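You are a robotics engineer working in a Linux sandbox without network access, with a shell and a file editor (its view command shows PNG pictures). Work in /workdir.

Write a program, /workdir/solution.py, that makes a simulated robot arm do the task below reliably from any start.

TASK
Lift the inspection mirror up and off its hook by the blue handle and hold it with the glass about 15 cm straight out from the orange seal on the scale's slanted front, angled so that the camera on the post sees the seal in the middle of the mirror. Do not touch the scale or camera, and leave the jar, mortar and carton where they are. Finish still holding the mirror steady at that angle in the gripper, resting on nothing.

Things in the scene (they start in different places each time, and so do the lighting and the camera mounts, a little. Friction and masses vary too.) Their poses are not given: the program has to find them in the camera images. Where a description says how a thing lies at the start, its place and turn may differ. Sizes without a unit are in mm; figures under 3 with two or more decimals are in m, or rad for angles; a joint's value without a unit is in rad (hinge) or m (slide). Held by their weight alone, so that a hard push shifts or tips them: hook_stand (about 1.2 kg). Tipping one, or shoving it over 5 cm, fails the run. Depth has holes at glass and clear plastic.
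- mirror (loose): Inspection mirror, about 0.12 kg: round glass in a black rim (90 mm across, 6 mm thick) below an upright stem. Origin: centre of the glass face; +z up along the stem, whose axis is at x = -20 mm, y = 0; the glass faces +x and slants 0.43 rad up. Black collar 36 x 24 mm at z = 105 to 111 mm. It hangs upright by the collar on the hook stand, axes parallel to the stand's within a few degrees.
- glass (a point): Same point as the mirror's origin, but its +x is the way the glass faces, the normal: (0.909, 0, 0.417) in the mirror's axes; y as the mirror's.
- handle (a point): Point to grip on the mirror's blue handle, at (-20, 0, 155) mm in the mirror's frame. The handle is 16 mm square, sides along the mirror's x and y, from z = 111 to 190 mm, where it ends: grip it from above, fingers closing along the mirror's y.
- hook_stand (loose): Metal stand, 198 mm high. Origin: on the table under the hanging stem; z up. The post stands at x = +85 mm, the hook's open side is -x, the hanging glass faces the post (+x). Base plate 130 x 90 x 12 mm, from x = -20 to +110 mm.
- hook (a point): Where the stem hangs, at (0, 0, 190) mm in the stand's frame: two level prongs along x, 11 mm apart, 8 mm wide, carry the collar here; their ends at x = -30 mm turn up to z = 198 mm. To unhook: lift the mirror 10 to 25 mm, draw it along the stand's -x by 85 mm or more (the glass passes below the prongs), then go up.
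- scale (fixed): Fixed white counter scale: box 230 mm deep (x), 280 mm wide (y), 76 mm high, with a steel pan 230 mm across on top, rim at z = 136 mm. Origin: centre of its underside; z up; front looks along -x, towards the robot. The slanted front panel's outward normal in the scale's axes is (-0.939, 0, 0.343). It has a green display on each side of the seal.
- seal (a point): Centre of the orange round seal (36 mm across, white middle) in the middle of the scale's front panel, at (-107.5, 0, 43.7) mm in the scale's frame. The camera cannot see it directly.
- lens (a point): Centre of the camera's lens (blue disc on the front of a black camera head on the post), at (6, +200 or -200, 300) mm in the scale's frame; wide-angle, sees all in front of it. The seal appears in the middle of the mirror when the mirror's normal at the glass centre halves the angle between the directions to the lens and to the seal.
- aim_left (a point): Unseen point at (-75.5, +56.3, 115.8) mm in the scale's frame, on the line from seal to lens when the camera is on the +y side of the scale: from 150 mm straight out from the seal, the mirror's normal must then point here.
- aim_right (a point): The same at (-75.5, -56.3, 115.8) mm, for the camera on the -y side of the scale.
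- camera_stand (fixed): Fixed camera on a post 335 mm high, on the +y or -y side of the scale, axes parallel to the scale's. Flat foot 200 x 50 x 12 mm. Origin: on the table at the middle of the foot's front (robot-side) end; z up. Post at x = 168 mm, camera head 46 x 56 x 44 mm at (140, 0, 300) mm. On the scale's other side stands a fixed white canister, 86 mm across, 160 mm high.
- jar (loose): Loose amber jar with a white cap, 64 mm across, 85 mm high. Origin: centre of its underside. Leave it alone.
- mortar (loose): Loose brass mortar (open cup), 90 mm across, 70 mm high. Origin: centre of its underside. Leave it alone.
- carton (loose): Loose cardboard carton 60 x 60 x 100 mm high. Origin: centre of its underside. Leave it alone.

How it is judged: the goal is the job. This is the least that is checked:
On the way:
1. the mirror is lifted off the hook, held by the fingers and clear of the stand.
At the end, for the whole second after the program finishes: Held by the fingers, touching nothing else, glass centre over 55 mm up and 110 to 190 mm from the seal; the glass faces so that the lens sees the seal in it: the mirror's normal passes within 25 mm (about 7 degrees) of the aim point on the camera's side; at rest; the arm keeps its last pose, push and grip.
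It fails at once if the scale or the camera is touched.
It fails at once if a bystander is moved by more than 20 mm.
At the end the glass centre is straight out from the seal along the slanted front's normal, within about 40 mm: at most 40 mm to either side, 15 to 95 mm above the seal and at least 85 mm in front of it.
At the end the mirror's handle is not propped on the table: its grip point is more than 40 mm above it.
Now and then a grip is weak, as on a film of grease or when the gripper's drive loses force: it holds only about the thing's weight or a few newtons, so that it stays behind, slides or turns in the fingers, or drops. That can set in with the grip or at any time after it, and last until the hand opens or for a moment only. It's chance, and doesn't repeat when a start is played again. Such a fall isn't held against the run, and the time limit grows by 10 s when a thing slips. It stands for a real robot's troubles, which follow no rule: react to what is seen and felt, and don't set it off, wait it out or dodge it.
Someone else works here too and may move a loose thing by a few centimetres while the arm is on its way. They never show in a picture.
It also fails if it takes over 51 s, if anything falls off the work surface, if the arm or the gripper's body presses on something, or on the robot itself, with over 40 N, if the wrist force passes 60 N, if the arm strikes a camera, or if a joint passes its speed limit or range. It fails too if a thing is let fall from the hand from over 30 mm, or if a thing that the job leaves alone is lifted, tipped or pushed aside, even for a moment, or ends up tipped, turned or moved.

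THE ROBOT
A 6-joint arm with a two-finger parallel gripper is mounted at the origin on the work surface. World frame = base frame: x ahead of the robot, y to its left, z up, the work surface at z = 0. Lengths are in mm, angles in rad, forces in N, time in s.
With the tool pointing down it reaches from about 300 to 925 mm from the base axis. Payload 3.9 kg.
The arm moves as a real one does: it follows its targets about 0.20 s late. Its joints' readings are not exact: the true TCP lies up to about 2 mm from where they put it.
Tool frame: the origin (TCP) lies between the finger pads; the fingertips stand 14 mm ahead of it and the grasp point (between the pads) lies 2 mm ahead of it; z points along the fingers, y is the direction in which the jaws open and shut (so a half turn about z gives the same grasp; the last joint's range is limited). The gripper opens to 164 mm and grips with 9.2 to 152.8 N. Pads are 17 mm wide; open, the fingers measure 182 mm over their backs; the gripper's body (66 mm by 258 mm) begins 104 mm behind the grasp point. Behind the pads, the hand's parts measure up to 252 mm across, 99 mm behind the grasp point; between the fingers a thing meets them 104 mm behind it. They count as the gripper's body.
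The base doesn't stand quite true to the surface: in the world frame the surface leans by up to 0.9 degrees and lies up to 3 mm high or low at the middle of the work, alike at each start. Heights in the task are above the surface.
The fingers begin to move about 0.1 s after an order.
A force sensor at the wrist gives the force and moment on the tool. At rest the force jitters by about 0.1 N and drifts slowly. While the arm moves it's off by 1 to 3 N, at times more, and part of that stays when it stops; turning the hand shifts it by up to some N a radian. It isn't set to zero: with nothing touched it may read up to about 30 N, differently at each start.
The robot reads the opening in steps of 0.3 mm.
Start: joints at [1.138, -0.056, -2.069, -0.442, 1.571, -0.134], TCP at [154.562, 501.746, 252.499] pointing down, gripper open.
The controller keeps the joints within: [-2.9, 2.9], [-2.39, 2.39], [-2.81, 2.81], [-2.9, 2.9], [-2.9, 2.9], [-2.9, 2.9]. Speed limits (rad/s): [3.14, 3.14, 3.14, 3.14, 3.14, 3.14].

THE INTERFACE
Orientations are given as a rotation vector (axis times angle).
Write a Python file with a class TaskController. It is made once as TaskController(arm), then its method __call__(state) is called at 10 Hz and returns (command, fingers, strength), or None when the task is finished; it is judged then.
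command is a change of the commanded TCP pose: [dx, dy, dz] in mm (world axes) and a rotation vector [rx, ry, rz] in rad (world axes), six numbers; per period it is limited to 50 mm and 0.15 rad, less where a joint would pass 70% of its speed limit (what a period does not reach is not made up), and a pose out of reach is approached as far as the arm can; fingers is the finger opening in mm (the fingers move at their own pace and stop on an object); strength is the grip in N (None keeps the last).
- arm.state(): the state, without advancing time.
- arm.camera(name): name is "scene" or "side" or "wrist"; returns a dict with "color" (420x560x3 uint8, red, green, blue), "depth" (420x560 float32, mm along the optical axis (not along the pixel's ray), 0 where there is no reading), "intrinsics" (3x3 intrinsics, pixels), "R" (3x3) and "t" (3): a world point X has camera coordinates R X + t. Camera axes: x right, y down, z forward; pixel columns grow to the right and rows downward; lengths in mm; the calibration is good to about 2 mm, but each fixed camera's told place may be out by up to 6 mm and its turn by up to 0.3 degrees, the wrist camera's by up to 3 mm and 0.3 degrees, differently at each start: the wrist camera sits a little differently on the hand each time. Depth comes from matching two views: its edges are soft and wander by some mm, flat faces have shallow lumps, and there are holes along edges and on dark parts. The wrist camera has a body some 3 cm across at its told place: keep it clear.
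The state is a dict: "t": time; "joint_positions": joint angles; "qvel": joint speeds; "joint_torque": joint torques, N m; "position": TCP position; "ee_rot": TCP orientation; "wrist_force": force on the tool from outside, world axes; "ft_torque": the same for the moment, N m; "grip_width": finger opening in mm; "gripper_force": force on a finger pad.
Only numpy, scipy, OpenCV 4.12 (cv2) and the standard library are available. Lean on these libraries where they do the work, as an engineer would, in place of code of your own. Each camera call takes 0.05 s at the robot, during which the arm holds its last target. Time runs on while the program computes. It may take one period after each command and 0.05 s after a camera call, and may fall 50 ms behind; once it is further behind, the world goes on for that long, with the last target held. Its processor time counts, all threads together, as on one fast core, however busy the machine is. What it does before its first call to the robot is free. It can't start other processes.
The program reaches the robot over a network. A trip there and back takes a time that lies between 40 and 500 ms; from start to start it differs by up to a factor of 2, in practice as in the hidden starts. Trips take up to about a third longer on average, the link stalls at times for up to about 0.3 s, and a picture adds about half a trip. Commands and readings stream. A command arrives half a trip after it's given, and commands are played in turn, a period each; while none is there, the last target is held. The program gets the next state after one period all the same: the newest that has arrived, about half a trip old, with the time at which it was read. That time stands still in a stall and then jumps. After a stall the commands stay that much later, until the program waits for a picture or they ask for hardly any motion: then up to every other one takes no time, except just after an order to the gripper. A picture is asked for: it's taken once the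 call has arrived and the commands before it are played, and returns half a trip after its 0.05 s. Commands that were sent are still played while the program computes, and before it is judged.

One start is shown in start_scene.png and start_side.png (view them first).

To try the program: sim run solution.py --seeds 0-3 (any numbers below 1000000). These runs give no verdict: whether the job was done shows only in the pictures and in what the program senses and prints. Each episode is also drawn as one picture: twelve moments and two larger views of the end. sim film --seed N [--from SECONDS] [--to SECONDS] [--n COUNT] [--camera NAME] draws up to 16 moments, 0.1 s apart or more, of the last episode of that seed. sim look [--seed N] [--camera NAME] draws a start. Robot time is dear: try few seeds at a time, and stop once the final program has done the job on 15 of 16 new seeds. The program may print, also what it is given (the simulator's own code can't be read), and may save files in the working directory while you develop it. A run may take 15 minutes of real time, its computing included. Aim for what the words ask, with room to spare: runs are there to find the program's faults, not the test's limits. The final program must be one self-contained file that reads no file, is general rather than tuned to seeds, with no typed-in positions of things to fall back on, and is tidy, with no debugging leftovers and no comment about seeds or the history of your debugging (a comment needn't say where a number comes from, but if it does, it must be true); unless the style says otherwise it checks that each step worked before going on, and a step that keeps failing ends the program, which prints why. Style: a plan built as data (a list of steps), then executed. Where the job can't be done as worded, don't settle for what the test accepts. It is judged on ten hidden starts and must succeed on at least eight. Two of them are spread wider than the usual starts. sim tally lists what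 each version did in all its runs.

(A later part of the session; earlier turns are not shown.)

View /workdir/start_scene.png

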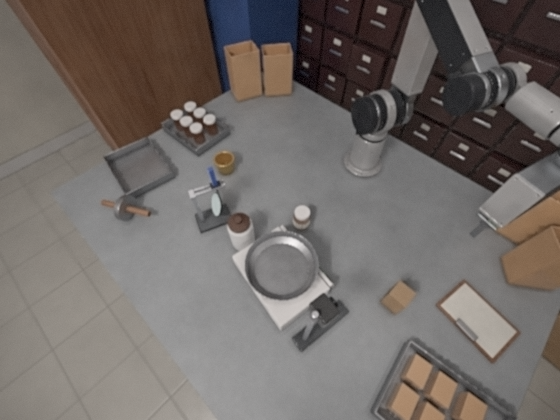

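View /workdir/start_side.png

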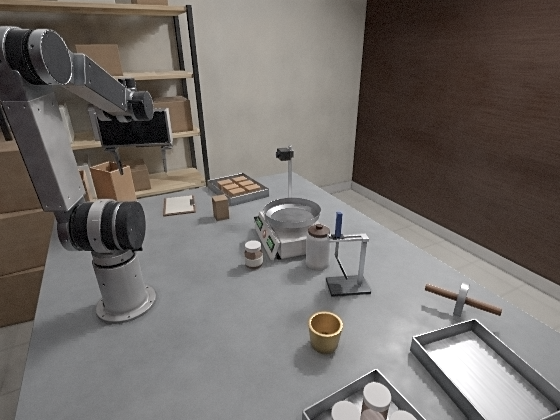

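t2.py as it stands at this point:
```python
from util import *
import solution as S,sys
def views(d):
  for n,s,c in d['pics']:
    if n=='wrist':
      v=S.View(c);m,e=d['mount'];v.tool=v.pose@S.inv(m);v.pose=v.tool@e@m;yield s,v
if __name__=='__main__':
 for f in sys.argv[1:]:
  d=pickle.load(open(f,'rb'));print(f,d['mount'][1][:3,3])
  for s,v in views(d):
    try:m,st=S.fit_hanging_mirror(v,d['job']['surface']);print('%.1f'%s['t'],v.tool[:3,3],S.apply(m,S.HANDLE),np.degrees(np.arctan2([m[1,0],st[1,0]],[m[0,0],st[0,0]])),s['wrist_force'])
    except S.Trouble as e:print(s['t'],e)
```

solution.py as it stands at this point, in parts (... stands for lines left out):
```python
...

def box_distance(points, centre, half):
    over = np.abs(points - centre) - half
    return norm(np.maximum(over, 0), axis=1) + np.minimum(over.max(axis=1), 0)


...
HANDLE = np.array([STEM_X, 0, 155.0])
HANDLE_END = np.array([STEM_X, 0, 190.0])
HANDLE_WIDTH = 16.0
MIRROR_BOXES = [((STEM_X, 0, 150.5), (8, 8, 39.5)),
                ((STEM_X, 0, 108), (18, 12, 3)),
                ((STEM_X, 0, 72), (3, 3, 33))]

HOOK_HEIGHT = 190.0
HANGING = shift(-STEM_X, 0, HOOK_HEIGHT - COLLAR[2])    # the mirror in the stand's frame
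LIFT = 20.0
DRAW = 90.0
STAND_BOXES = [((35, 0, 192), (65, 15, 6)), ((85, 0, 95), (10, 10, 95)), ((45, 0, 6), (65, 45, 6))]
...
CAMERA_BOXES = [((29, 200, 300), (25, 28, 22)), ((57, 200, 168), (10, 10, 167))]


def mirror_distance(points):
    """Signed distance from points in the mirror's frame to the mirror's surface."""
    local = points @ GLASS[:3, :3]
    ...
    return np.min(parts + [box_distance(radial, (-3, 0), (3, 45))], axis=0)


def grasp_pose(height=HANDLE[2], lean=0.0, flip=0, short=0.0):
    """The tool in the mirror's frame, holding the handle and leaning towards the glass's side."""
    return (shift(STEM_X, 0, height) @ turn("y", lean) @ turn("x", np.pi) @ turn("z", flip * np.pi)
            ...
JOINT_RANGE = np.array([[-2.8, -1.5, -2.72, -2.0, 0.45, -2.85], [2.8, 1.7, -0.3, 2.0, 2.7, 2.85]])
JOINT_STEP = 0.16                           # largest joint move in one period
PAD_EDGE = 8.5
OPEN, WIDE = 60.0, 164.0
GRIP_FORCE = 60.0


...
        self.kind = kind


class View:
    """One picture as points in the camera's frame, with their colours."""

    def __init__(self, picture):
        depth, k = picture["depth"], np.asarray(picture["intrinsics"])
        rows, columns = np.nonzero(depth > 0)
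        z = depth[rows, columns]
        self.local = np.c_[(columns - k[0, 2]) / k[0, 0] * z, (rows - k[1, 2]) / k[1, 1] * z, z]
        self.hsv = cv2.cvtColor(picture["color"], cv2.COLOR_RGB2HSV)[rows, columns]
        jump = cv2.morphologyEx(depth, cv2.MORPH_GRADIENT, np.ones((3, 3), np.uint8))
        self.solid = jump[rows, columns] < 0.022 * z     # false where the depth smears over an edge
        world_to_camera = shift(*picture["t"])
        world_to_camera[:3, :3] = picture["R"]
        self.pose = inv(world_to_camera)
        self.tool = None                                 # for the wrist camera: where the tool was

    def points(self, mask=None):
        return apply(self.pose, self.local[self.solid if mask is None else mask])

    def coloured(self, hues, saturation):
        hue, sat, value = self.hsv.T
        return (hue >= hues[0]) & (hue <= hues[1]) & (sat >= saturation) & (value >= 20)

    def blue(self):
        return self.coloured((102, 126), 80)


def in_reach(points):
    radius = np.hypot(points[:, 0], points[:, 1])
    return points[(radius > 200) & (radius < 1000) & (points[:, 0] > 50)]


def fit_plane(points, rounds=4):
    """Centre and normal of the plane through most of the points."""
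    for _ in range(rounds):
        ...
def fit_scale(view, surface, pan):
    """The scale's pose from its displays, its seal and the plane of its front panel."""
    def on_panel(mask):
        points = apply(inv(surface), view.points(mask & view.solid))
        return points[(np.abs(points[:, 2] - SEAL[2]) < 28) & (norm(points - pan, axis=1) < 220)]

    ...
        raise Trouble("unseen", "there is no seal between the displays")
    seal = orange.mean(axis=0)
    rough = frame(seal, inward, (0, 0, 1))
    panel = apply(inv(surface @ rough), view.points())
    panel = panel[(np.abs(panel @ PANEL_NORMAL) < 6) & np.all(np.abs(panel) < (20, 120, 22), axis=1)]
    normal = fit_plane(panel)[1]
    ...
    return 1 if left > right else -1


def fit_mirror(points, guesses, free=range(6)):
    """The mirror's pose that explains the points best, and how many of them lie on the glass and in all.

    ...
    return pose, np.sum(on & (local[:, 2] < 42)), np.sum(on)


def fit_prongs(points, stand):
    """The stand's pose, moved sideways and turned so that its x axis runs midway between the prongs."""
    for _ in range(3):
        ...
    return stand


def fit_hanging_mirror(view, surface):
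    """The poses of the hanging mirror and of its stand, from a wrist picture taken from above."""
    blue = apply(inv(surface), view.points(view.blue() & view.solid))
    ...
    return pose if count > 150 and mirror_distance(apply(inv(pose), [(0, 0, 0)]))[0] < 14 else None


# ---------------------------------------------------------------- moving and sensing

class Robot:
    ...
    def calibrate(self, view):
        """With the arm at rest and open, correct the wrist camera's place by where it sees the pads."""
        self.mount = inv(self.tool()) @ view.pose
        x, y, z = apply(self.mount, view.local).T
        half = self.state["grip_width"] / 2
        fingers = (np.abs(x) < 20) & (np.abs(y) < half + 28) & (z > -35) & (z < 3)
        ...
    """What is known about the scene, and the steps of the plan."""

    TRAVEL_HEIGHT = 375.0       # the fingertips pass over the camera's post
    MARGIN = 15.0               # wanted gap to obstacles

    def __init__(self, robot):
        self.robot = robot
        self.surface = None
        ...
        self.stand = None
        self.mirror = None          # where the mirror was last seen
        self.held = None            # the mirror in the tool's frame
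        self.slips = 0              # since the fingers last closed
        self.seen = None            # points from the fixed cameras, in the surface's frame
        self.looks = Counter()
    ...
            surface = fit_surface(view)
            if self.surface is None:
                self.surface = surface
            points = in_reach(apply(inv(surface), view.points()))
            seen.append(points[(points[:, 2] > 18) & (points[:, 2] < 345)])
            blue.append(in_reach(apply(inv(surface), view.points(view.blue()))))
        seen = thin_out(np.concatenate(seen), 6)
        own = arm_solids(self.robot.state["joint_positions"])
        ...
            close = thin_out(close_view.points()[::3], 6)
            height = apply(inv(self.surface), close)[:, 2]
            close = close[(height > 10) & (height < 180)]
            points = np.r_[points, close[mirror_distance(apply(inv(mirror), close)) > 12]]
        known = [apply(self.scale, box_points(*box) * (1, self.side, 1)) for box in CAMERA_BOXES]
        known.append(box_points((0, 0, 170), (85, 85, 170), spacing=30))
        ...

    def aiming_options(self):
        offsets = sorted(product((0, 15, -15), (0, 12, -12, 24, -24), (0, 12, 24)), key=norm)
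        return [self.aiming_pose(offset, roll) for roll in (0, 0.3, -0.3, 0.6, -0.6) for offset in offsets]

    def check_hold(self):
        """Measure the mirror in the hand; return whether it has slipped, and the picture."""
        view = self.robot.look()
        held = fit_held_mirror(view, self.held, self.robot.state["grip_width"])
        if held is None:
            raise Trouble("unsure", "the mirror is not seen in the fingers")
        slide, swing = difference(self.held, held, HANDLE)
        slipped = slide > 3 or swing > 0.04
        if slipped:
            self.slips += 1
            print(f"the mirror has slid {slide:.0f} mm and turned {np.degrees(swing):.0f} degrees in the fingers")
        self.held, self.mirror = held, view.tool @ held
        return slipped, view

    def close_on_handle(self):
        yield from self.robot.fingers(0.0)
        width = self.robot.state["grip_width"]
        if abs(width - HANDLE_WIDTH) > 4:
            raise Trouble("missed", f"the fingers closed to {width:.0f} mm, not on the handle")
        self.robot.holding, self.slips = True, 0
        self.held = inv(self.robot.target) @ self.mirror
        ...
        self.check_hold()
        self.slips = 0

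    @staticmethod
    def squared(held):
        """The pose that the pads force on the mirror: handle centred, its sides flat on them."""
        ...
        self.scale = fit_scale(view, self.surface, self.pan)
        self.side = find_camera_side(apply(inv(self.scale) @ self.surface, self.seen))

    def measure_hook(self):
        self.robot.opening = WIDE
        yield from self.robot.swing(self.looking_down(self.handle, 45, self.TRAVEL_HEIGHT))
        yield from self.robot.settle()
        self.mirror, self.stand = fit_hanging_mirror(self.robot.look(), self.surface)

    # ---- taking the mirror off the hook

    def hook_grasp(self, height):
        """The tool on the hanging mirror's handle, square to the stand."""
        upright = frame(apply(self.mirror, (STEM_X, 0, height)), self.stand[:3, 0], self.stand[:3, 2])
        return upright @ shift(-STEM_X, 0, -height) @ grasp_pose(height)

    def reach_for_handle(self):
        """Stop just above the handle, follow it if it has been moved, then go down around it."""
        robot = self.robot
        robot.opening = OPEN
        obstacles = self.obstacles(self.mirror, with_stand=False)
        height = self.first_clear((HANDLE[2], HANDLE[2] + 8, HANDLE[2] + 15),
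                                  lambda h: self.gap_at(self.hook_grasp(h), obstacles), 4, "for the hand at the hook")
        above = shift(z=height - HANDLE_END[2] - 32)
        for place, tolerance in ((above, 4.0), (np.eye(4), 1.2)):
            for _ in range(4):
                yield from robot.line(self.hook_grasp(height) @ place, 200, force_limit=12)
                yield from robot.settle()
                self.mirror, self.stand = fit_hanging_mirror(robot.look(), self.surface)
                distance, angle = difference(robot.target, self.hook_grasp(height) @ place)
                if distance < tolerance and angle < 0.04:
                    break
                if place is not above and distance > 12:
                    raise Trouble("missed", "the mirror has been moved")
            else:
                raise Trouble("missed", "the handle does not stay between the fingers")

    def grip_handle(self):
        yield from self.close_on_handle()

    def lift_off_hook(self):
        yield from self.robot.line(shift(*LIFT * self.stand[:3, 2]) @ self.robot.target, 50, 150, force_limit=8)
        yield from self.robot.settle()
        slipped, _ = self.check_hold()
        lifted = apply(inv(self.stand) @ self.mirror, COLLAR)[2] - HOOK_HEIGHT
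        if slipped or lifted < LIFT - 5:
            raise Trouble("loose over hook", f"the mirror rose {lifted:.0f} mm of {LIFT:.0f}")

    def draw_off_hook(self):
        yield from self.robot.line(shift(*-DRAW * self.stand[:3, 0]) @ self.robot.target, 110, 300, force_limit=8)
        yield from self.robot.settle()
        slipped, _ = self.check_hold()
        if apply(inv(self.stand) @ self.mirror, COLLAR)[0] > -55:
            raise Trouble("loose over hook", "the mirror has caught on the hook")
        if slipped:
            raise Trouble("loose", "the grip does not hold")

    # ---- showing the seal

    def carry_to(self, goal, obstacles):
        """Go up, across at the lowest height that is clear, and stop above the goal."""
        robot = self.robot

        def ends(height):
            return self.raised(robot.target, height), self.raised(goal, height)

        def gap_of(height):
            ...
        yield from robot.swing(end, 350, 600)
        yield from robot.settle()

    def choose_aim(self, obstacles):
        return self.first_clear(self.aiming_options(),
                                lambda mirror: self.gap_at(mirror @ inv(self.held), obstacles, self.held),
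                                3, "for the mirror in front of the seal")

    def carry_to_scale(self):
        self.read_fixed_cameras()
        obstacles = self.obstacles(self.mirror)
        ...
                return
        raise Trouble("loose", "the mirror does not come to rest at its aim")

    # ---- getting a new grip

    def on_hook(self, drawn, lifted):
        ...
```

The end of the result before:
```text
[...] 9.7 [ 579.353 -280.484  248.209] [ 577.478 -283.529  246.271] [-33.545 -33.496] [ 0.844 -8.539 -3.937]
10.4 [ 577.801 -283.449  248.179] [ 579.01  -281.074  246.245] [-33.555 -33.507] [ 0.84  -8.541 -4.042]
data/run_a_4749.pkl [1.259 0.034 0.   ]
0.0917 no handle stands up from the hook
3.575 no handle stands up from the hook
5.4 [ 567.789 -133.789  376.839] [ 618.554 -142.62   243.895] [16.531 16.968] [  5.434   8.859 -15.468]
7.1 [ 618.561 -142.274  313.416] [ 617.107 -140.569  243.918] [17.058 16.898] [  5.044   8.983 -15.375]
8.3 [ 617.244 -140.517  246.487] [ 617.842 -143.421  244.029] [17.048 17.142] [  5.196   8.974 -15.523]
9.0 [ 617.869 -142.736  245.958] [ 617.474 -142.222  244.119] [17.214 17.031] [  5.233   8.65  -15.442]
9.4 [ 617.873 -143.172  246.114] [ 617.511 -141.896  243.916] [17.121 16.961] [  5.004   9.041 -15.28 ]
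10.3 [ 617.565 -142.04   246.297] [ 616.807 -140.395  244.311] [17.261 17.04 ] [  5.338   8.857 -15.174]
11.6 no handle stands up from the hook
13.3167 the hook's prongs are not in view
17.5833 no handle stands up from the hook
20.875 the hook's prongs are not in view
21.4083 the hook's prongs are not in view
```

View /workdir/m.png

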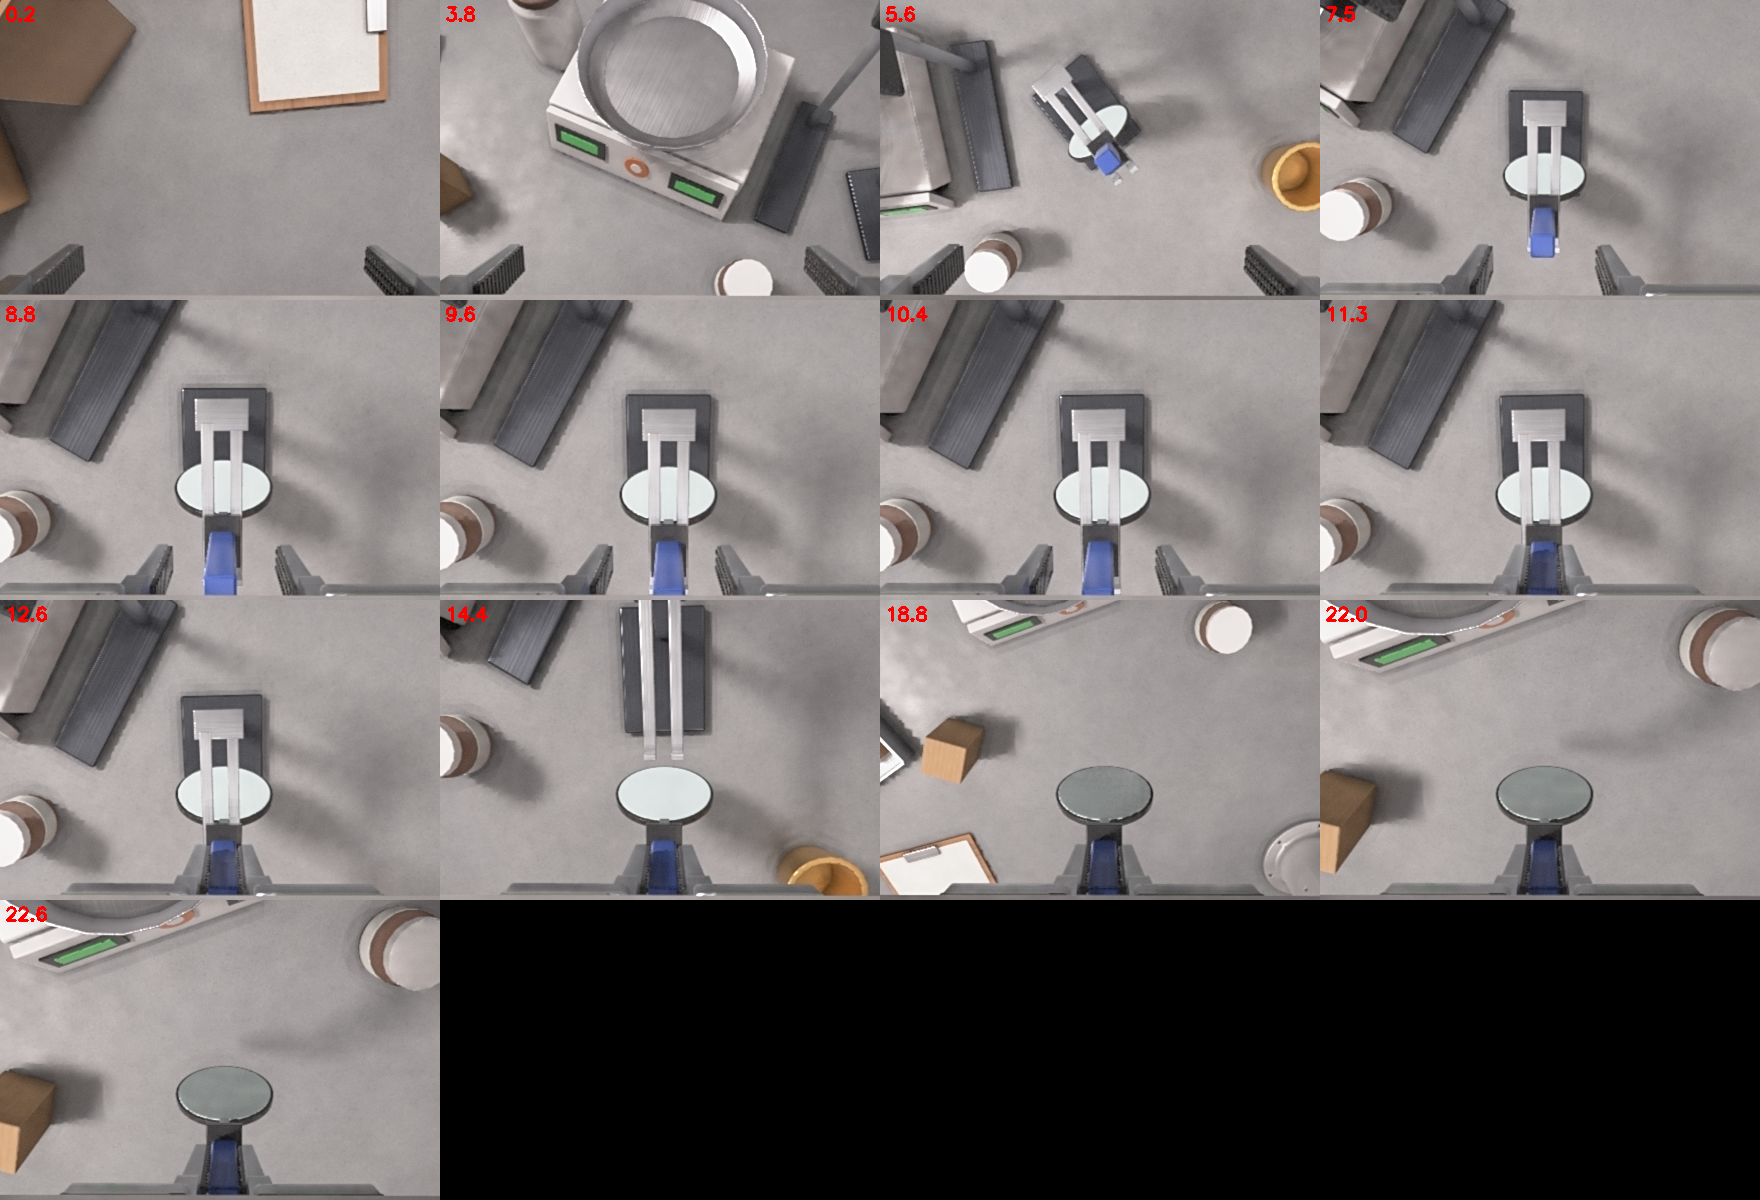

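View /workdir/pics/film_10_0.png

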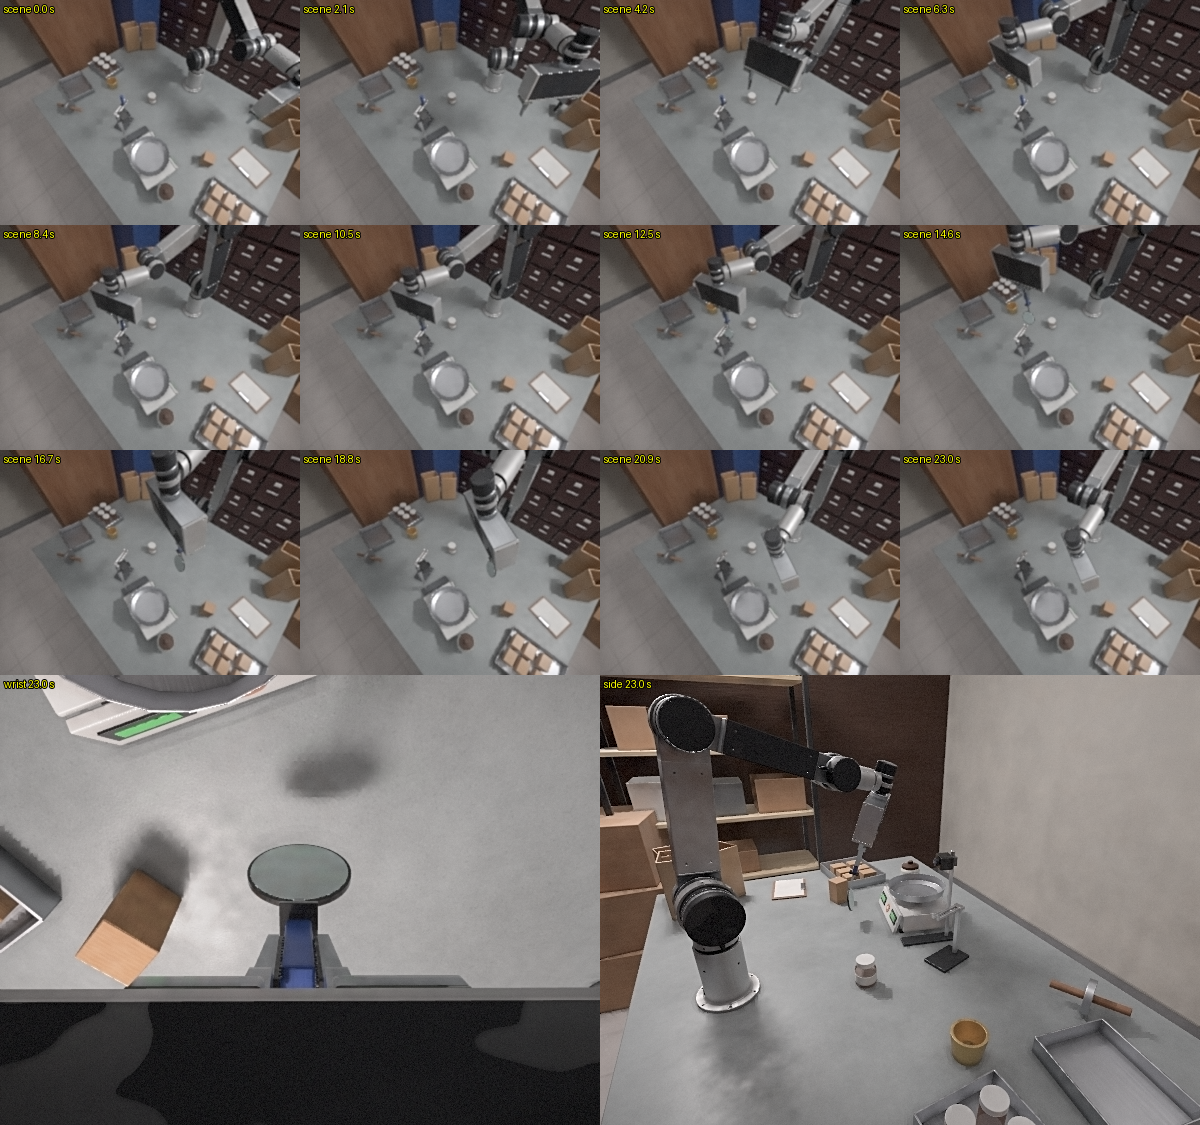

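```bash
cd /workdir; python3 - <<'E'
s=open('solution.py').read()
def rep(a,b):
    global s
    assert s.count(a)==1,(s.count(a),a)
    s=s.replace(a,b)
def between(a,b,new):
    global s
    i=s.index(a);j=s.index(b,i) if b else len(s)
    s=s[:i]+new+s[j:]

rep("""    return norm(np.maximum(over, 0), axis=1) + np.minimum(over.max(axis=1), 0)""",
"""    return norm(np.maximum(over, 0), axis=-1) + np.minimum(over.max(axis=-1), 0)""")
between("MIRROR_BOXES =","HOOK_HEIGHT =","""MIRROR_CENTRES = np.array([(STEM_X, 0, 150.5), (STEM_X, 0, 108), (STEM_X, 0, 72)])     # handle, collar, stem
MIRROR_HALVES = np.array([(8, 8, 39.5), (18, 12, 3), (3, 3, 33)])
DISC_RADIUS, DISC_THICKNESS = 45.0, 6.0

""")
between("def mirror_distance","def grasp_pose",'''def mirror_distance(mirror, points, eye):
    """Distance of points from those faces of the mirror that are turned towards the eye."""
    back = inv(mirror)
    points, eye = apply(back, points), apply(back, eye)
    axes = np.eye(3)[:, None]
    centres = MIRROR_CENTRES + axes * MIRROR_HALVES * np.sign(eye - MIRROR_CENTRES)
    over = np.abs(points - centres.reshape(-1, 1, 3)) - (MIRROR_HALVES * (1 - axes)).reshape(-1, 1, 3)
    over = np.maximum(over, 0)
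    faces = np.sqrt(np.einsum("fpi,fpi->fp", over, over).min(axis=0))
    ahead, across, along = (points @ GLASS[:3, :3]).T
    ahead = ahead + DISC_THICKNESS * (eye @ GLASS[:3, 0] < 0)
    return np.minimum(faces, np.hypot(ahead, np.maximum(np.hypot(across, along) - DISC_RADIUS, 0)))


''')
rep("GRIP_FORCE = 60.0","GRIP_FORCE = 80.0")
between("class View:","def in_reach",'''class View:
    """One picture as rays and points in the camera's frame, with their colours."""

    def __init__(self, picture):
        depth, k = picture["depth"], np.asarray(picture["intrinsics"])
        rows, columns = np.indices(depth.shape).reshape(2, -1)
        self.rays = np.c_[(columns - k[0, 2]) / k[0, 0], (rows - k[1, 2]) / k[1, 1], np.ones(rows.size)]
        self.depth = depth.ravel()
        self.hsv = cv2.cvtColor(picture["color"], cv2.COLOR_RGB2HSV).reshape(-1, 3)
        jump = cv2.morphologyEx(depth, cv2.MORPH_GRADIENT, np.ones((3, 3), np.uint8))
        self.solid = (jump < 0.022 * depth).ravel()      # false in holes and where depth smears over an edge
        world_to_camera = shift(*picture["t"])
        world_to_camera[:3, :3] = picture["R"]
        self.pose = inv(world_to_camera)
        self.tool = None                                 # for the wrist camera: where the tool was

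    def points(self, within=np.eye(4), mask=None):
        """The points of the masked pixels, in a given frame."""
        mask = self.solid if mask is None else mask & (self.depth > 0)
        return apply(inv(within) @ self.pose, self.rays[mask] * self.depth[mask, None])

    def eye(self, within=np.eye(4)):
        return apply(inv(within), self.pose[:3, 3])

    def coloured(self, hues, saturation):
        hue, sat, value = self.hsv.T
        return (hue >= hues[0]) & (hue <= hues[1]) & (sat >= saturation) & (value >= 20)

    def blue(self):
        return self.coloured((102, 126), 80)


''')
rep("points = apply(inv(surface), view.points(mask & view.solid))","points = view.points(surface, mask & view.solid)")
rep("panel = apply(inv(surface @ rough), view.points())","panel = view.points(surface @ rough)")
between("def fit_mirror","def fit_prongs",'''def fit_mirror(points, eye, guesses, free=range(6)):
    """The mirror's pose that explains the points best, and which of them lie on it.

    The best of the guesses is refined in the free ones of x, y, z and the turns about them.
    """
    sample = points[::len(points) // 200 + 1]
    pose = min(guesses, key=lambda guess: np.minimum(mirror_distance(guess, sample, eye), 12).sum())
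    free = list(free)

    def moved(values):
        motion = np.zeros(6)
        motion[free] = values
        return pose @ shift(*COLLAR) @ twist(motion[:3], motion[3:] / 100) @ shift(*-COLLAR)

    for reach, softness in ((15, 3.0), (4, 1.0)):
        near = points[mirror_distance(pose, points, eye) < reach]
        near = near[::len(near) // 500 + 1]
        if len(near) > 20:
            fit = least_squares(lambda v: np.r_[mirror_distance(moved(v), near, eye), 0.2 * v],
                                np.zeros(len(free)), loss="cauchy", f_scale=softness, x_scale=5.0,
                                ftol=1e-3, max_nfev=15)
            pose = moved(fit.x)
    return pose, mirror_distance(pose, points, eye) < 2


def count_on_disc(mirror, points):
    return np.sum(apply(inv(mirror), points)[:, 2] < DISC_RADIUS)


def centre_on_outline(mirror, view):
    """Move an upright mirror sideways onto its handle's blue outline, which is sharper than the depth."""
    eye = view.eye(mirror)
    rays = view.rays[view.blue()] @ (inv(mirror) @ view.pose)[:3, :3].T
    across = unit(np.cross(HANDLE - eye, (0, 0, 1)))
    offsets = eye + rays * ((HANDLE[2] - eye[2]) / rays[:, 2:]) - HANDLE
    offsets = offsets[(np.abs(offsets @ across) < 18) & (norm(offsets, axis=1) < 45)]
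    return mirror @ shift(*across * np.mean(offsets @ across)) if len(offsets) > 50 else mirror


''')
between("def fit_hanging_mirror","# ---------------------------------------------------------------- moving",'''def fit_empty_hook(view, stand):
    """The stand's pose, from a wrist picture of its bare prongs and its last known pose."""
    points = view.points(stand)
    points = points[np.all(np.abs(points - (25, 0, HOOK_HEIGHT + 3)) < (105, 65, 7), axis=1)]
    ahead = points[points[:, 0] > 0]
    if len(ahead) < 100:
        raise Trouble("unseen", "the hook's prongs are not in view")
    found = fit_prongs(points, shift(y=np.percentile(ahead[:, 1], (10, 90)).mean()))
    x, y, _ = apply(inv(found), points).T
    return stand @ found @ shift(x=np.percentile(x[(np.abs(y) > 6) & (np.abs(y) < 13)], 0.5) - PRONG_END)


def fit_hanging_mirror(view, surface):
    """The poses of the hanging mirror and of its stand, from a wrist picture taken from above."""
    blue = view.points(surface, view.blue() & view.solid)
    top = densest(blue[np.abs(blue[:, 2] - HANGING[2, 3] - HANDLE_END[2]) < 9], 14)
    if len(top) < 25:
        raise Trouble("missed", "no handle stands up from the hook")
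    foot = np.r_[top[:, :2].mean(axis=0), 0]
    points = view.points(surface)
    points = thin_out(points[(points[:, 2] > 25) & (norm(points[:, :2] - foot[:2], axis=1) < 110)], 1.5)
    prongs = points[(np.abs(points[:, 2] - HOOK_HEIGHT) < 5) & (norm(points[:, :2] - foot[:2], axis=1) > 40)]
    if len(prongs) < 50:
        raise Trouble("missed", "the hook's prongs are not in view")
    stand = frame(foot, np.median(prongs, axis=0) - foot, (0, 0, 1))
    off_prongs = points[np.abs(points[:, 2] - HOOK_HEIGHT + 10) > 14]
    mirror, on = fit_mirror(off_prongs, view.eye(surface), [stand @ HANGING], free=(0, 1, 2, 5))
    if count_on_disc(mirror, off_prongs[on]) < 100:
        raise Trouble("missed", "the mirror does not hang upright under its handle")
    mirror = inv(surface) @ centre_on_outline(surface @ mirror, view)
    stand[:3, 3] = apply(mirror, COLLAR) - (0, 0, HOOK_HEIGHT)
    return surface @ mirror, surface @ fit_prongs(points, stand)


def fit_lying_mirror(view, surface):
    """The pose of a mirror that lies on the table, from a wrist picture."""
    blue = view.points(surface, view.blue() & view.solid)
    blue = densest(blue[(blue[:, 2] > 4) & (blue[:, 2] < 240)], 60)
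    if len(blue) < 100:
        raise Trouble("unseen", "the handle is not in view")
    centre, eye = blue.mean(axis=0), view.eye(surface)
    axis = np.linalg.eigh(np.cov(blue.T))[1][:, 2]
    middle = centre + axis * np.percentile((blue - centre) @ axis, (2, 98)).mean() + 7 * unit(centre - eye)
    points = view.points(surface)
    points = thin_out(points[(points[:, 2] > 4) & (norm(points - middle, axis=1) < 210)], 2)
    fits = []
    for way in (1, -1):
        along = frame(middle, (0, 0, 1), way * axis)
        around = np.all(np.abs(apply(inv(along), points) + (0, 0, 78)) < (60, 60, 128), axis=1)
        guesses = [along @ turn("y", pitch) @ turn("z", roll) @ shift(*-MIRROR_CENTRES[0])
                   for pitch, roll in product((-0.06, 0, 0.06), np.arange(24) * np.pi / 12)]
        mirror, on = fit_mirror(points[around], eye, guesses)
        fits.append((count_on_disc(mirror, points[around][on]), mirror))
    on_disc, mirror = max(fits, key=lambda fit: fit[0])
    if on_disc < 400 or np.median(mirror_distance(mirror, blue, eye)) > 2.5:
        raise Trouble("unseen", "cannot make out how the mirror lies")
    return surface @ mirror


def fit_held_mirror(view, expected, opening):
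    """The mirror's pose in the tool's frame, or None. Between flat pads it can only slide and swing."""
    points, eye = view.points(view.tool), view.eye(view.tool)
    points = thin_out(points[(np.abs(points[:, 1]) < 48) & (norm(points, axis=1) < 250) & (points[:, 2] > -60)], 1.5)
    points = points[distance_to(finger_solids(np.eye(4), opening), points) > 2]
    pose, on = fit_mirror(points, eye, [expected], free=(0, 2, 4))
    if on.sum() < 0.8 * len(points) and (count_on_disc(pose, points[on]) < 800 or has_moved(expected, pose)):
        guesses = [turn("y", swing) @ expected @ shift(z=-slide)
                   for swing, slide in product(np.linspace(-1.0, 1.0, 29), range(-10, 50, 10))]
        pose, on = max((pose, on), fit_mirror(points, eye, guesses, free=(0, 2, 4)), key=lambda fit: fit[1].sum())
    between_pads = box_distance(apply(inv(pose), (0, 0, -5)), MIRROR_CENTRES[0], MIRROR_HALVES[0]) < 22
    return pose if on.sum() > 150 and between_pads else None


def has_moved(before, after):
    slide, swing = difference(before, after, HANDLE)
    return slide > 3.5 or swing > 0.04


''')
rep("LIFT = 20.0","PRONG_END = -30.0\nLIFT = 20.0")
rep("""        x, y, z = apply(self.mount, view.local).T""","""        x, y, z = view.points(self.tool(), view.depth > 0).T""")
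rep("""            points = in_reach(apply(inv(surface), view.points()))""","""            points = in_reach(view.points(surface))""")
rep("""in_reach(apply(inv(surface), view.points(view.blue())))""","""in_reach(view.points(surface, view.blue()))""")
rep("""close[mirror_distance(apply(inv(mirror), close)) > 12]""","""close[distance_to(mirror_solids(mirror), close) > 10]""")
rep("""        self.slips = 0              # since""","""        self.gripped_at = None      # the tool's pose when the fingers last closed
        self.slips = 0              # since""")
between("    def check_hold","    @staticmethod",'''    def check_hold(self):
        """Measure the mirror in the hand; return whether it has slipped, and the picture."""
        view = self.robot.look()
        held = fit_held_mirror(view, self.held, self.robot.state["grip_width"])
        if held is None:
            raise Trouble("unseen", "the mirror is not seen in the fingers")
        slipped = has_moved(self.held, held)
        if slipped:
            self.slips += 1
            slide, swing = difference(self.held, held, HANDLE)
            print(f"the mirror has moved {slide:.0f} mm and {np.degrees(swing):.0f} degrees in the fingers")
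        self.held, self.mirror = held, view.tool @ held
        return slipped, view

    def collar_place(self):
        """Where the mirror's collar is, from its seat on the hook, in the stand's axes."""
        return apply(inv(self.stand) @ self.mirror, COLLAR) - (0, 0, HOOK_HEIGHT)

''')
between("    def measure_hook","    # ---- showing the seal",'''    def measure_hook(self):
        self.robot.opening = WIDE
        yield from self.robot.swing(self.looking_down(self.handle, 45, self.TRAVEL_HEIGHT))
        yield from self.robot.settle()
        self.mirror, self.stand = fit_hanging_mirror(self.robot.look(), self.surface)

    # ---- taking the mirror off the hook

    def hook_grasp(self, height):
        """The tool on the hanging mirror's handle, square to the stand."""
        upright = frame(apply(self.mirror, (STEM_X, 0, height)), self.stand[:3, 0], self.stand[:3, 2])
        return upright @ shift(-STEM_X, 0, -height) @ grasp_pose(height)

    def reach_for_handle(self):
        """Stop just above the handle, follow it if it has been moved, then go down around it."""
        robot = self.robot
        robot.opening = OPEN
        for _ in range(4):
            yield from robot.line(self.hook_grasp(HANDLE_END[2] + 32))
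            yield from robot.settle()
            self.mirror, self.stand = fit_hanging_mirror(robot.look(), self.surface)
            distance, angle = difference(robot.target, self.hook_grasp(HANDLE_END[2] + 32))
            if distance < 6 and angle < 0.06:
                break
        else:
            raise Trouble("missed", "the handle does not stay under the fingers")
        obstacles = self.obstacles(self.mirror, with_stand=False)
        grasps = [self.hook_grasp(HANDLE[2] + higher) for higher in (0, 8, 15)]
        grasp = self.first_clear(grasps, lambda tool: self.gap_at(tool, obstacles), 4, "for the hand at the hook")
        yield from robot.line(grasp, 200, force_limit=12)
        yield from robot.settle()
        if difference(self.mirror, fit_hanging_mirror(robot.look(), self.surface)[0], HANDLE)[0] > 4:
            raise Trouble("missed", "the mirror has been moved")

    def grip_handle(self):
        robot = self.robot
        yield from robot.fingers(0.0)
        if abs(robot.state["grip_width"] - HANDLE_WIDTH) > 4:
            raise Trouble("missed", f"the fingers closed to {robot.state['grip_width']:.0f} mm, not on the handle")
        self.held = fit_held_mirror(robot.look(), self.squared(inv(robot.target) @ self.mirror), HANDLE_WIDTH)
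        if self.held is None:
            raise Trouble("missed", "the mirror is not seen in the fingers")
        robot.holding, self.slips, self.gripped_at = True, 0, robot.target

    def lift_off_hook(self):
        lifted = shift(*LIFT * self.stand[:3, 2]) @ self.gripped_at
        yield from self.robot.line(lifted, 50, 150, force_limit=8)
        yield from self.robot.settle()
        if self.check_hold()[0] or self.collar_place()[2] < LIFT - 6:
            raise Trouble("loose over hook", f"the mirror rose {self.collar_place()[2]:.0f} mm of {LIFT:.0f}")

    def draw_off_hook(self):
        drawn = shift(*self.stand[:3, :3] @ (-DRAW, 0, LIFT)) @ self.gripped_at
        yield from self.robot.line(drawn, 110, 300, force_limit=8)
        yield from self.robot.settle()
        slipped, _ = self.check_hold()
        if self.collar_place()[0] > PRONG_END:
            raise Trouble("loose over hook", "the mirror has caught on the hook")
        if slipped:
            raise Trouble("loose", "the grip does not hold")

''')
between("    # ---- getting a new grip",None,'''    # ---- hanging it up for a new grip

    def on_hook(self, drawn, lifted):
        """The tool pose that holds the mirror upright, drawn back and lifted from its place on the hook."""
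        return self.stand @ shift(-drawn, 0, lifted) @ HANGING @ inv(self.held)

    def carry_to_hook(self):
        if norm(self.collar_place()[:2] + (DRAW, 0)) > 70:
            yield from self.carry_to(self.on_hook(DRAW, LIFT), self.obstacles(self.mirror))
            self.check_hold()
        yield from self.robot.line(self.on_hook(DRAW - 10, LIFT), 200, 500, force_limit=10)
        yield from self.robot.settle()

    def thread_onto_hook(self):
        """Line the stem up with the slot as the wrist camera sees it now, then slide it in."""
        robot = self.robot
        _, view = self.check_hold()
        self.stand = fit_empty_hook(view, self.stand)
        yield from robot.line(self.on_hook(55, LIFT), 100, 400, force_limit=8)
        yield from robot.settle()
        _, view = self.check_hold()
        self.stand = fit_empty_hook(view, self.stand)
        yield from robot.line(self.on_hook(45, LIFT), 100, 400, force_limit=8)
        yield from robot.line(self.on_hook(-3, LIFT), 60, 200, force_limit=5)
        yield from robot.settle()
        self.check_hold()
        if self.collar_place()[0] < PRONG_END + 8:
            yield from robot.line(self.on_hook(DRAW - 10, LIFT), 100, 400)
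            yield from robot.settle()
            raise Trouble("blocked", "the stem did not enter the hook")

    def set_down_on_hook(self):
        robot = self.robot
        for _ in range(3):
            x, _, z = self.collar_place()
            if abs(x) < 7 and z < 4 and self.mirror[2, 2] > 0.98:
                self.mirror = self.stand @ shift(x=x) @ HANGING
                yield from robot.fingers(OPEN)
                return
            goal = self.on_hook(0, 1.0 if abs(x) < 7 else max(z, 1.0))
            sideways = self.stand[:3, 1] @ (robot.target[:3, 3] - goal[:3, 3])
            yield from robot.line(shift(*sideways * self.stand[:3, 1]) @ goal, 70, 250)
            yield from robot.settle()
            self.check_hold()
        raise Trouble("blocked", "the collar does not come to rest on the prongs")

    # ---- finding it again and picking it off the table

    def back_off(self):
        """Open the empty hand and take it straight back and up."""
        robot = self.robot
        self.handle = apply(inv(self.surface), robot.target[:3, 3])
        yield from robot.fingers(OPEN)
        if self.handle[2] < self.TRAVEL_HEIGHT - 60:
            yield from robot.line(robot.target @ shift(z=-60))
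            yield from robot.line(self.raised(robot.target, self.TRAVEL_HEIGHT - 30), 350, 900)

    def search(self):
        """Look for the handle with all cameras, from above the place where it was last."""
        self.robot.opening = WIDE
        viewpoint = self.looking_down(self.handle, 20, self.TRAVEL_HEIGHT + 20)
        yield from self.robot.swing(viewpoint @ self.next_viewpoint("search"))
        yield from self.robot.settle()
        view = self.robot.look()
        blue = np.r_[self.read_fixed_cameras(), in_reach(view.points(self.surface, view.blue() & view.solid))]
        lens = apply(inv(self.surface) @ self.scale, LENS * (1, self.side, 1))
        handle = densest(blue[(blue[:, 2] > 4) & (blue[:, 2] < 290) & (norm(blue - lens, axis=1) > 50)], 45)
        if len(handle) < 20:
            raise Trouble("unseen", "the blue handle is not in view")
        self.handle = np.median(handle, axis=0)
        if self.handle[2] < HOOK_HEIGHT:
            raise Trouble("fallen", "it has fallen")

    def measure_fallen_mirror(self):
        viewpoint = self.looking_down(self.handle, 0, self.TRAVEL_HEIGHT - 15)
        yield from self.robot.swing(viewpoint @ self.next_viewpoint("fallen"))
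        yield from self.robot.settle()
        self.mirror = fit_lying_mirror(self.robot.look(), self.surface)

    def table_grasps(self):
        """Grasps of the lying mirror, the best first, that keep the fingertips off the table."""
        upper = np.sign(self.mirror[2, 0])
        for blind, lean, height in product((0, 1), (0.5, 0.65, 0.8, 0.95, 1.1, 1.3), (150, 168)):
            flip = int(upper < 0) ^ blind       # unless blind, the wrist camera is on the disc's side
            for short in range(0, 13, 2):
                tool = self.mirror @ grasp_pose(height, upper * lean, flip, short)
                if height_of(finger_solids(tool, NARROW), self.surface) > 4:
                    yield tool
                    break

    def reach_for_fallen_mirror(self):
        """Take the handle at a slant from which the mirror can be brought straight to its aim."""
        robot = self.robot
        obstacles = self.obstacles(self.mirror, robot.look())
        aims = [self.aiming_pose(roll=roll) for roll in self.ROLLS]

        def way_in(tool):
            return [self.raised(tool @ shift(z=-60), 330), tool @ shift(z=-60), tool @ shift(z=-12), tool]

        def gap_of(tool):
            held = inv(tool) @ self.mirror
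            gap = min(self.gap_at(pose, obstacles) for pose in way_in(tool) + [self.raised(tool, 345)])
            if gap < 0:
                return gap
            fingers = min(obstacles.gap(finger_solids(pose, NARROW)) for pose in way_in(tool))
            return min(gap, fingers + 8, max(self.gap_at_aim(aim, obstacles, held) for aim in aims))

        over, near, close, grasp = way_in(self.first_clear(self.table_grasps(), gap_of, 6, "to pick the mirror up"))
        robot.opening = NARROW
        yield from robot.swing(self.raised(over, self.TRAVEL_HEIGHT) if joints_for(
            self.raised(over, self.TRAVEL_HEIGHT)) is not None else over)
        yield from robot.line(near, 350, 900, force_limit=15)
        yield from robot.line(close, 150, force_limit=10)
        yield from robot.line(grasp, 25, force_limit=8)
        yield from robot.settle()

    def lift_off_table(self):
        yield from self.robot.line(shift(z=25) @ self.gripped_at, 80, 250, force_limit=15)
        yield from self.robot.settle()
        if self.check_hold()[0] and height_of(mirror_solids(self.mirror), self.surface) < 8:
            yield from self.robot.line(self.gripped_at, 50, 250, force_limit=8)
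            raise Trouble("missed", "the mirror stays on the table")
        self.slips = 0


# ---------------------------------------------------------------- the plan

Step = namedtuple("Step", "name action")

SURVEY = [Step("survey the table", Job.survey),
          Step("measure the scale", Job.measure_scale)]
FIND_HOOK = [Step("measure the hook", Job.measure_hook)]
UNHOOK = [Step("reach for the handle", Job.reach_for_handle),
          Step("grip the handle", Job.grip_handle),
          Step("lift the mirror", Job.lift_off_hook),
          Step("draw it off the hook", Job.draw_off_hook)]
SHOW = [Step("carry it to the scale", Job.carry_to_scale),
        Step("aim it", Job.aim_at_seal)]
RETURN = [Step("carry it back to the hook", Job.carry_to_hook),
          Step("thread it onto the hook", Job.thread_onto_hook)]
SET_DOWN = [Step("set it down on the hook", Job.set_down_on_hook)]
SEARCH = [Step("back off", Job.back_off),
          Step("find the mirror on its hook", Job.search)]
PICK_UP = [Step("measure the fallen mirror", Job.measure_fallen_mirror),
           Step("reach for the fallen mirror", Job.reach_for_fallen_mirror),
           Step("grip the handle", Job.grip_handle),
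           Step("lift it off the table", Job.lift_off_table)]

PLAN = SURVEY + FIND_HOOK + UNHOOK + SHOW

# What is left to do after each kind of trouble. After any other kind the step is tried again.
REMEDIES = {"missed": SEARCH + FIND_HOOK + UNHOOK + SHOW,
            "lost": SEARCH + FIND_HOOK + UNHOOK + SHOW,
            "loose over hook": SET_DOWN + UNHOOK + SHOW,
            "loose": RETURN + SET_DOWN + UNHOOK + SHOW,
            "fallen": PICK_UP + SHOW}
MAX_TRIES = 3


class TaskController:
    def __init__(self, arm):
        self.robot = Robot(arm)
        self.job = Job(self.robot)
        self.commands = self.execute()

    def __call__(self, state):
        self.robot.update(state)
        motion = next(self.commands, None)
        return None if motion is None else (motion, self.robot.opening, GRIP_FORCE)

    def execute(self):
        steps, failures = list(PLAN), Counter()
        while steps:
            step = steps[0]
            print(f"{self.robot.state['t']:5.1f} s  {step.name}")
            try:
                yield from step.action(self.job)
                steps.pop(0)
            except Trouble as trouble:
                print(f"could not {step.name}: {trouble}")
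                failures[step.name] += 1
                if failures[step.name] >= MAX_TRIES:
                    print(f"giving up: this step has failed {MAX_TRIES} times")
                    return
                steps = list(REMEDIES.get(trouble.kind, steps))
''')
rep("OPEN, WIDE = 60.0, 164.0","NARROW, OPEN, WIDE = 40.0, 60.0, 164.0      # finger openings")
rep("""    MARGIN = 15.0               # wanted gap to obstacles
""","""    MARGIN = 15.0               # wanted gap to obstacles
    ROLLS = (0, 0.3, -0.3, 0.6, -0.6)       # about the glass's normal, which leaves the aim as it is
""")
rep("for roll in (0, 0.3, -0.3, 0.6, -0.6) for offset","for roll in self.ROLLS for offset")
between("    def choose_aim","    def carry_to_scale",'''    def gap_at_aim(self, aim, obstacles, held):
        """The least gap at the aiming pose and on the way down to it."""
        return min(self.gap_at(shift(z=up) @ aim @ inv(held), obstacles, held) for up in (0, 50, 100))

    def choose_aim(self, obstacles):
        return self.first_clear(self.aiming_options(), lambda aim: self.gap_at_aim(aim, obstacles, self.held),
                                3, "for the mirror in front of the seal")

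''')
rep("return [self.aiming_pose(offset, roll) for roll in self.ROLLS for offset in offsets]","return (self.aiming_pose(offset, roll) for roll in self.ROLLS for offset in offsets)")
open('solution.py','w').write(s)
E
cat >> t2.py <<'E'
    if v.tool[2,3]<300 or s['grip_width']<20:
      import time;t=time.process_time()
      h=S.fit_held_mirror(v,S.inv(S.grasp_pose()),s['grip_width'])
      if h is not None:print('      held',S.apply(h,S.HANDLE),np.degrees(np.arctan2(h[0,2],-h[2,2])),time.process_time()-t)
      try:
        st=d['job']['stand'];e=S.inv(st)@S.fit_empty_hook(v,st);print('      hook',e[:3,3],np.degrees(e[1,0]))
      except S.Trouble as e:pass
E
OMP_NUM_THREADS=1 python3 t2.py data/run_a*
```

```text
data/run_a_0353.pkl [2.072 0.461 0.   ]
0.2083 no handle stands up from the hook
3.7583 no handle stands up from the hook
5.6 [ 537.74  -172.949  378.098] [ 581.188 -191.824  243.813] [20.923 21.237] [ -0.732  -3.4   -13.247]
7.5 [ 581.827 -190.884  313.158] [ 582.265 -190.934  243.583] [20.956 20.331] [ -0.57   -3.488 -13.347]
8.8 [ 582.916 -191.902  246.123] [ 582.117 -190.879  243.799] [20.7   20.826] [ -0.236  -3.77  -13.274]
      held [-0.514 -0.     2.94 ] -0.17622588073787168 0.018571782000000037
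      hook [16.464 -0.078 -0.   ] 0.22567522226543718
9.6 [ 587.418 -185.66   245.43 ] [ 582.102 -191.069  243.977] [20.681 20.313] [ -0.425  -3.88  -13.285]
      held [-6.905  0.     1.996] -0.08965862201481573 0.04618196299999999
      hook [17.962 -0.296 -0.   ] 0.2223862259751972
10.4 [ 589.471 -190.716  245.99 ] [ 582.057 -190.745  243.748] [20.701 20.323] [ -0.592  -3.523 -13.324]
      held [-7.185 -0.     2.475] -0.15196249019587824 0.045904312999999974
      hook [-2.486 -0.333  0.   ] 0.15022809571703788
11.3 [ 589.496 -190.839  245.948] [ 582.784 -192.921  243.82 ] [19.426 20.377] [ -1.186  -2.115 -12.735]
      held [-7.069 -0.     2.463] -0.06641551304769941 0.04744363399999996
      hook [29.088 -0.685 -0.   ] 0.7177920399118651
12.5917 no handle stands up from the hook
      held [-6.992 -0.     4.175] -0.1156850366491925 0.04515609200000004
      hook [37.851 -0.512 -0.   ] 0.5479033389719551
14.375 the hook's prongs are not in view
      held [-6.974 -0.     3.989] -0.08127472252650418 0.04469246199999999
      hook [-4.815 -2.824  0.   ] 1.4393020844953395
18.8417 no handle stands up from the hook
      held [-6.932 -0.     4.327] -0.21937957207373018 0.017034830000000056
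22.0417 the hook's prongs are not in view
      held [-6.991 -0.     4.072] -0.23509030474446413 0.018127490999999996
22.5583 the hook's prongs are not in view
      held [-6.883 -0.     4.198] -0.18371936863590047 0.01804995999999992
data/run_a_1419.pkl [0.974 2.766 0.   ]
0.1 no handle stands up from the hook
3.4167 no handle stands up from the hook
5.9 [ 536.081 -266.249  379.268] [ 577.878 -282.4    245.996] [-33.83  -33.648] [ 0.802 -8.416 -3.948]
7.3 [ 577.741 -281.973  315.592] [ 578.022 -282.403  246.274] [-33.61  -33.578] [ 0.92  -8.676 -3.976]
8.5 [ 578.141 -282.482  248.68 ] [ 577.744 -282.366  246.873] [-33.781 -33.237] [ 0.713 -8.469 -4.034]
      held [-0.789 -0.     2.962] -0.4203656742142404 0.018439400999999966
      hook [20.418 -0.378  0.   ] 0.27080063933156623
9.1 [ 578.563 -280.929  248.17 ] [ 578.205 -282.516  246.073] [-33.755 -33.703] [ 0.913 -8.793 -4.006]
      held [-0.321 -0.     2.743] -0.5340477472749069 0.018323261000000146
      hook [25.359 -0.021 -0.   ] -0.10134153849233572
9.7 [ 579.353 -280.484  248.209] [ 578.148 -282.363  246.38 ] [-33.53  -33.471] [ 0.844 -8.539 -3.937]
      held [-0.686 -0.     2.55 ] -0.46990511757319375 0.01713869899999998
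      hook [27.861 -0.077 -0.   ] -0.018183388605616045
10.4 [ 577.801 -283.449  248.179] [ 577.948 -282.23   246.461] [-33.605 -33.587] [ 0.84  -8.541 -4.042]
      held [-0.943 -0.     2.569] -0.42901183453682074 0.017787891
      hook [ 8.427 -0.124 -0.   ] -0.05662659098889722
data/run_a_4749.pkl [1.259 0.034 0.   ]
0.0917 no handle stands up from the hook
3.575 no handle stands up from the hook
5.4 [ 567.789 -133.789  376.839] [ 618.644 -143.321  243.738] [16.587 16.965] [  5.434   8.859 -15.468]
7.1 [ 618.561 -142.274  313.416] [ 617.512 -142.416  244.016] [17.021 16.816] [  5.044   8.983 -15.375]
8.3 [ 617.244 -140.517  246.487] [ 617.532 -142.593  244.01 ] [17.051 17.147] [  5.196   8.974 -15.523]
      held [-0.656 -0.     2.677] -0.18375648645509904 0.017653299999999872
      hook [27.898  0.023 -0.   ] -0.10226140820693803
9.0 [ 617.869 -142.736  245.958] [ 617.519 -142.784  244.285] [17.217 16.995] [  5.233   8.65  -15.442]
      held [-0.671 -0.     2.47 ] -0.2682526574427275 0.017683561000000125
      hook [27.256 -0.054  0.   ] 0.056086121374218374
9.4 [ 617.873 -143.172  246.114] [ 617.566 -142.782  244.164] [17.042 16.889] [  5.004   9.041 -15.28 ]
      held [-0.595 -0.     2.385] -0.25890580912506317 0.01709783999999992
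      hook [25.763 -0.102  0.   ] 0.09822596051451676
10.3 [ 617.565 -142.04   246.297] [ 617.357 -142.37   244.289] [17.258 17.042] [  5.338   8.857 -15.174]
      held [-0.637 -0.     2.423] -0.2269227103997336 0.01704441000000001
      hook [31.873 -0.027 -0.   ] -0.0026720588229856624
11.6 no handle stands up from the hook
      held [-0.579 -0.     2.656] -0.19660958879857152 0.015058666999999915
      hook [44.008  0.098 -0.   ] 0.039140370790711934
13.3167 the hook's prongs are not in view
      held [-0.557 -0.     2.545] -0.2072811482109255 0.015519088000000014
      hook [ 0.935 -0.463 -0.   ] -0.15713172425226862
17.5833 no handle stands up from the hook
      held [-0.554 -0.     2.606] -0.27525442271678613 0.014757386999999955
20.875 the hook's prongs are not in view
      held [-0.521 -0.     2.269] -0.23801528398579735 0.015956617999999922
21.4083 the hook's prongs are not in view
      held [-0.619 -0.     2.587] -0.2969134215156185 0.01646543900000008
```

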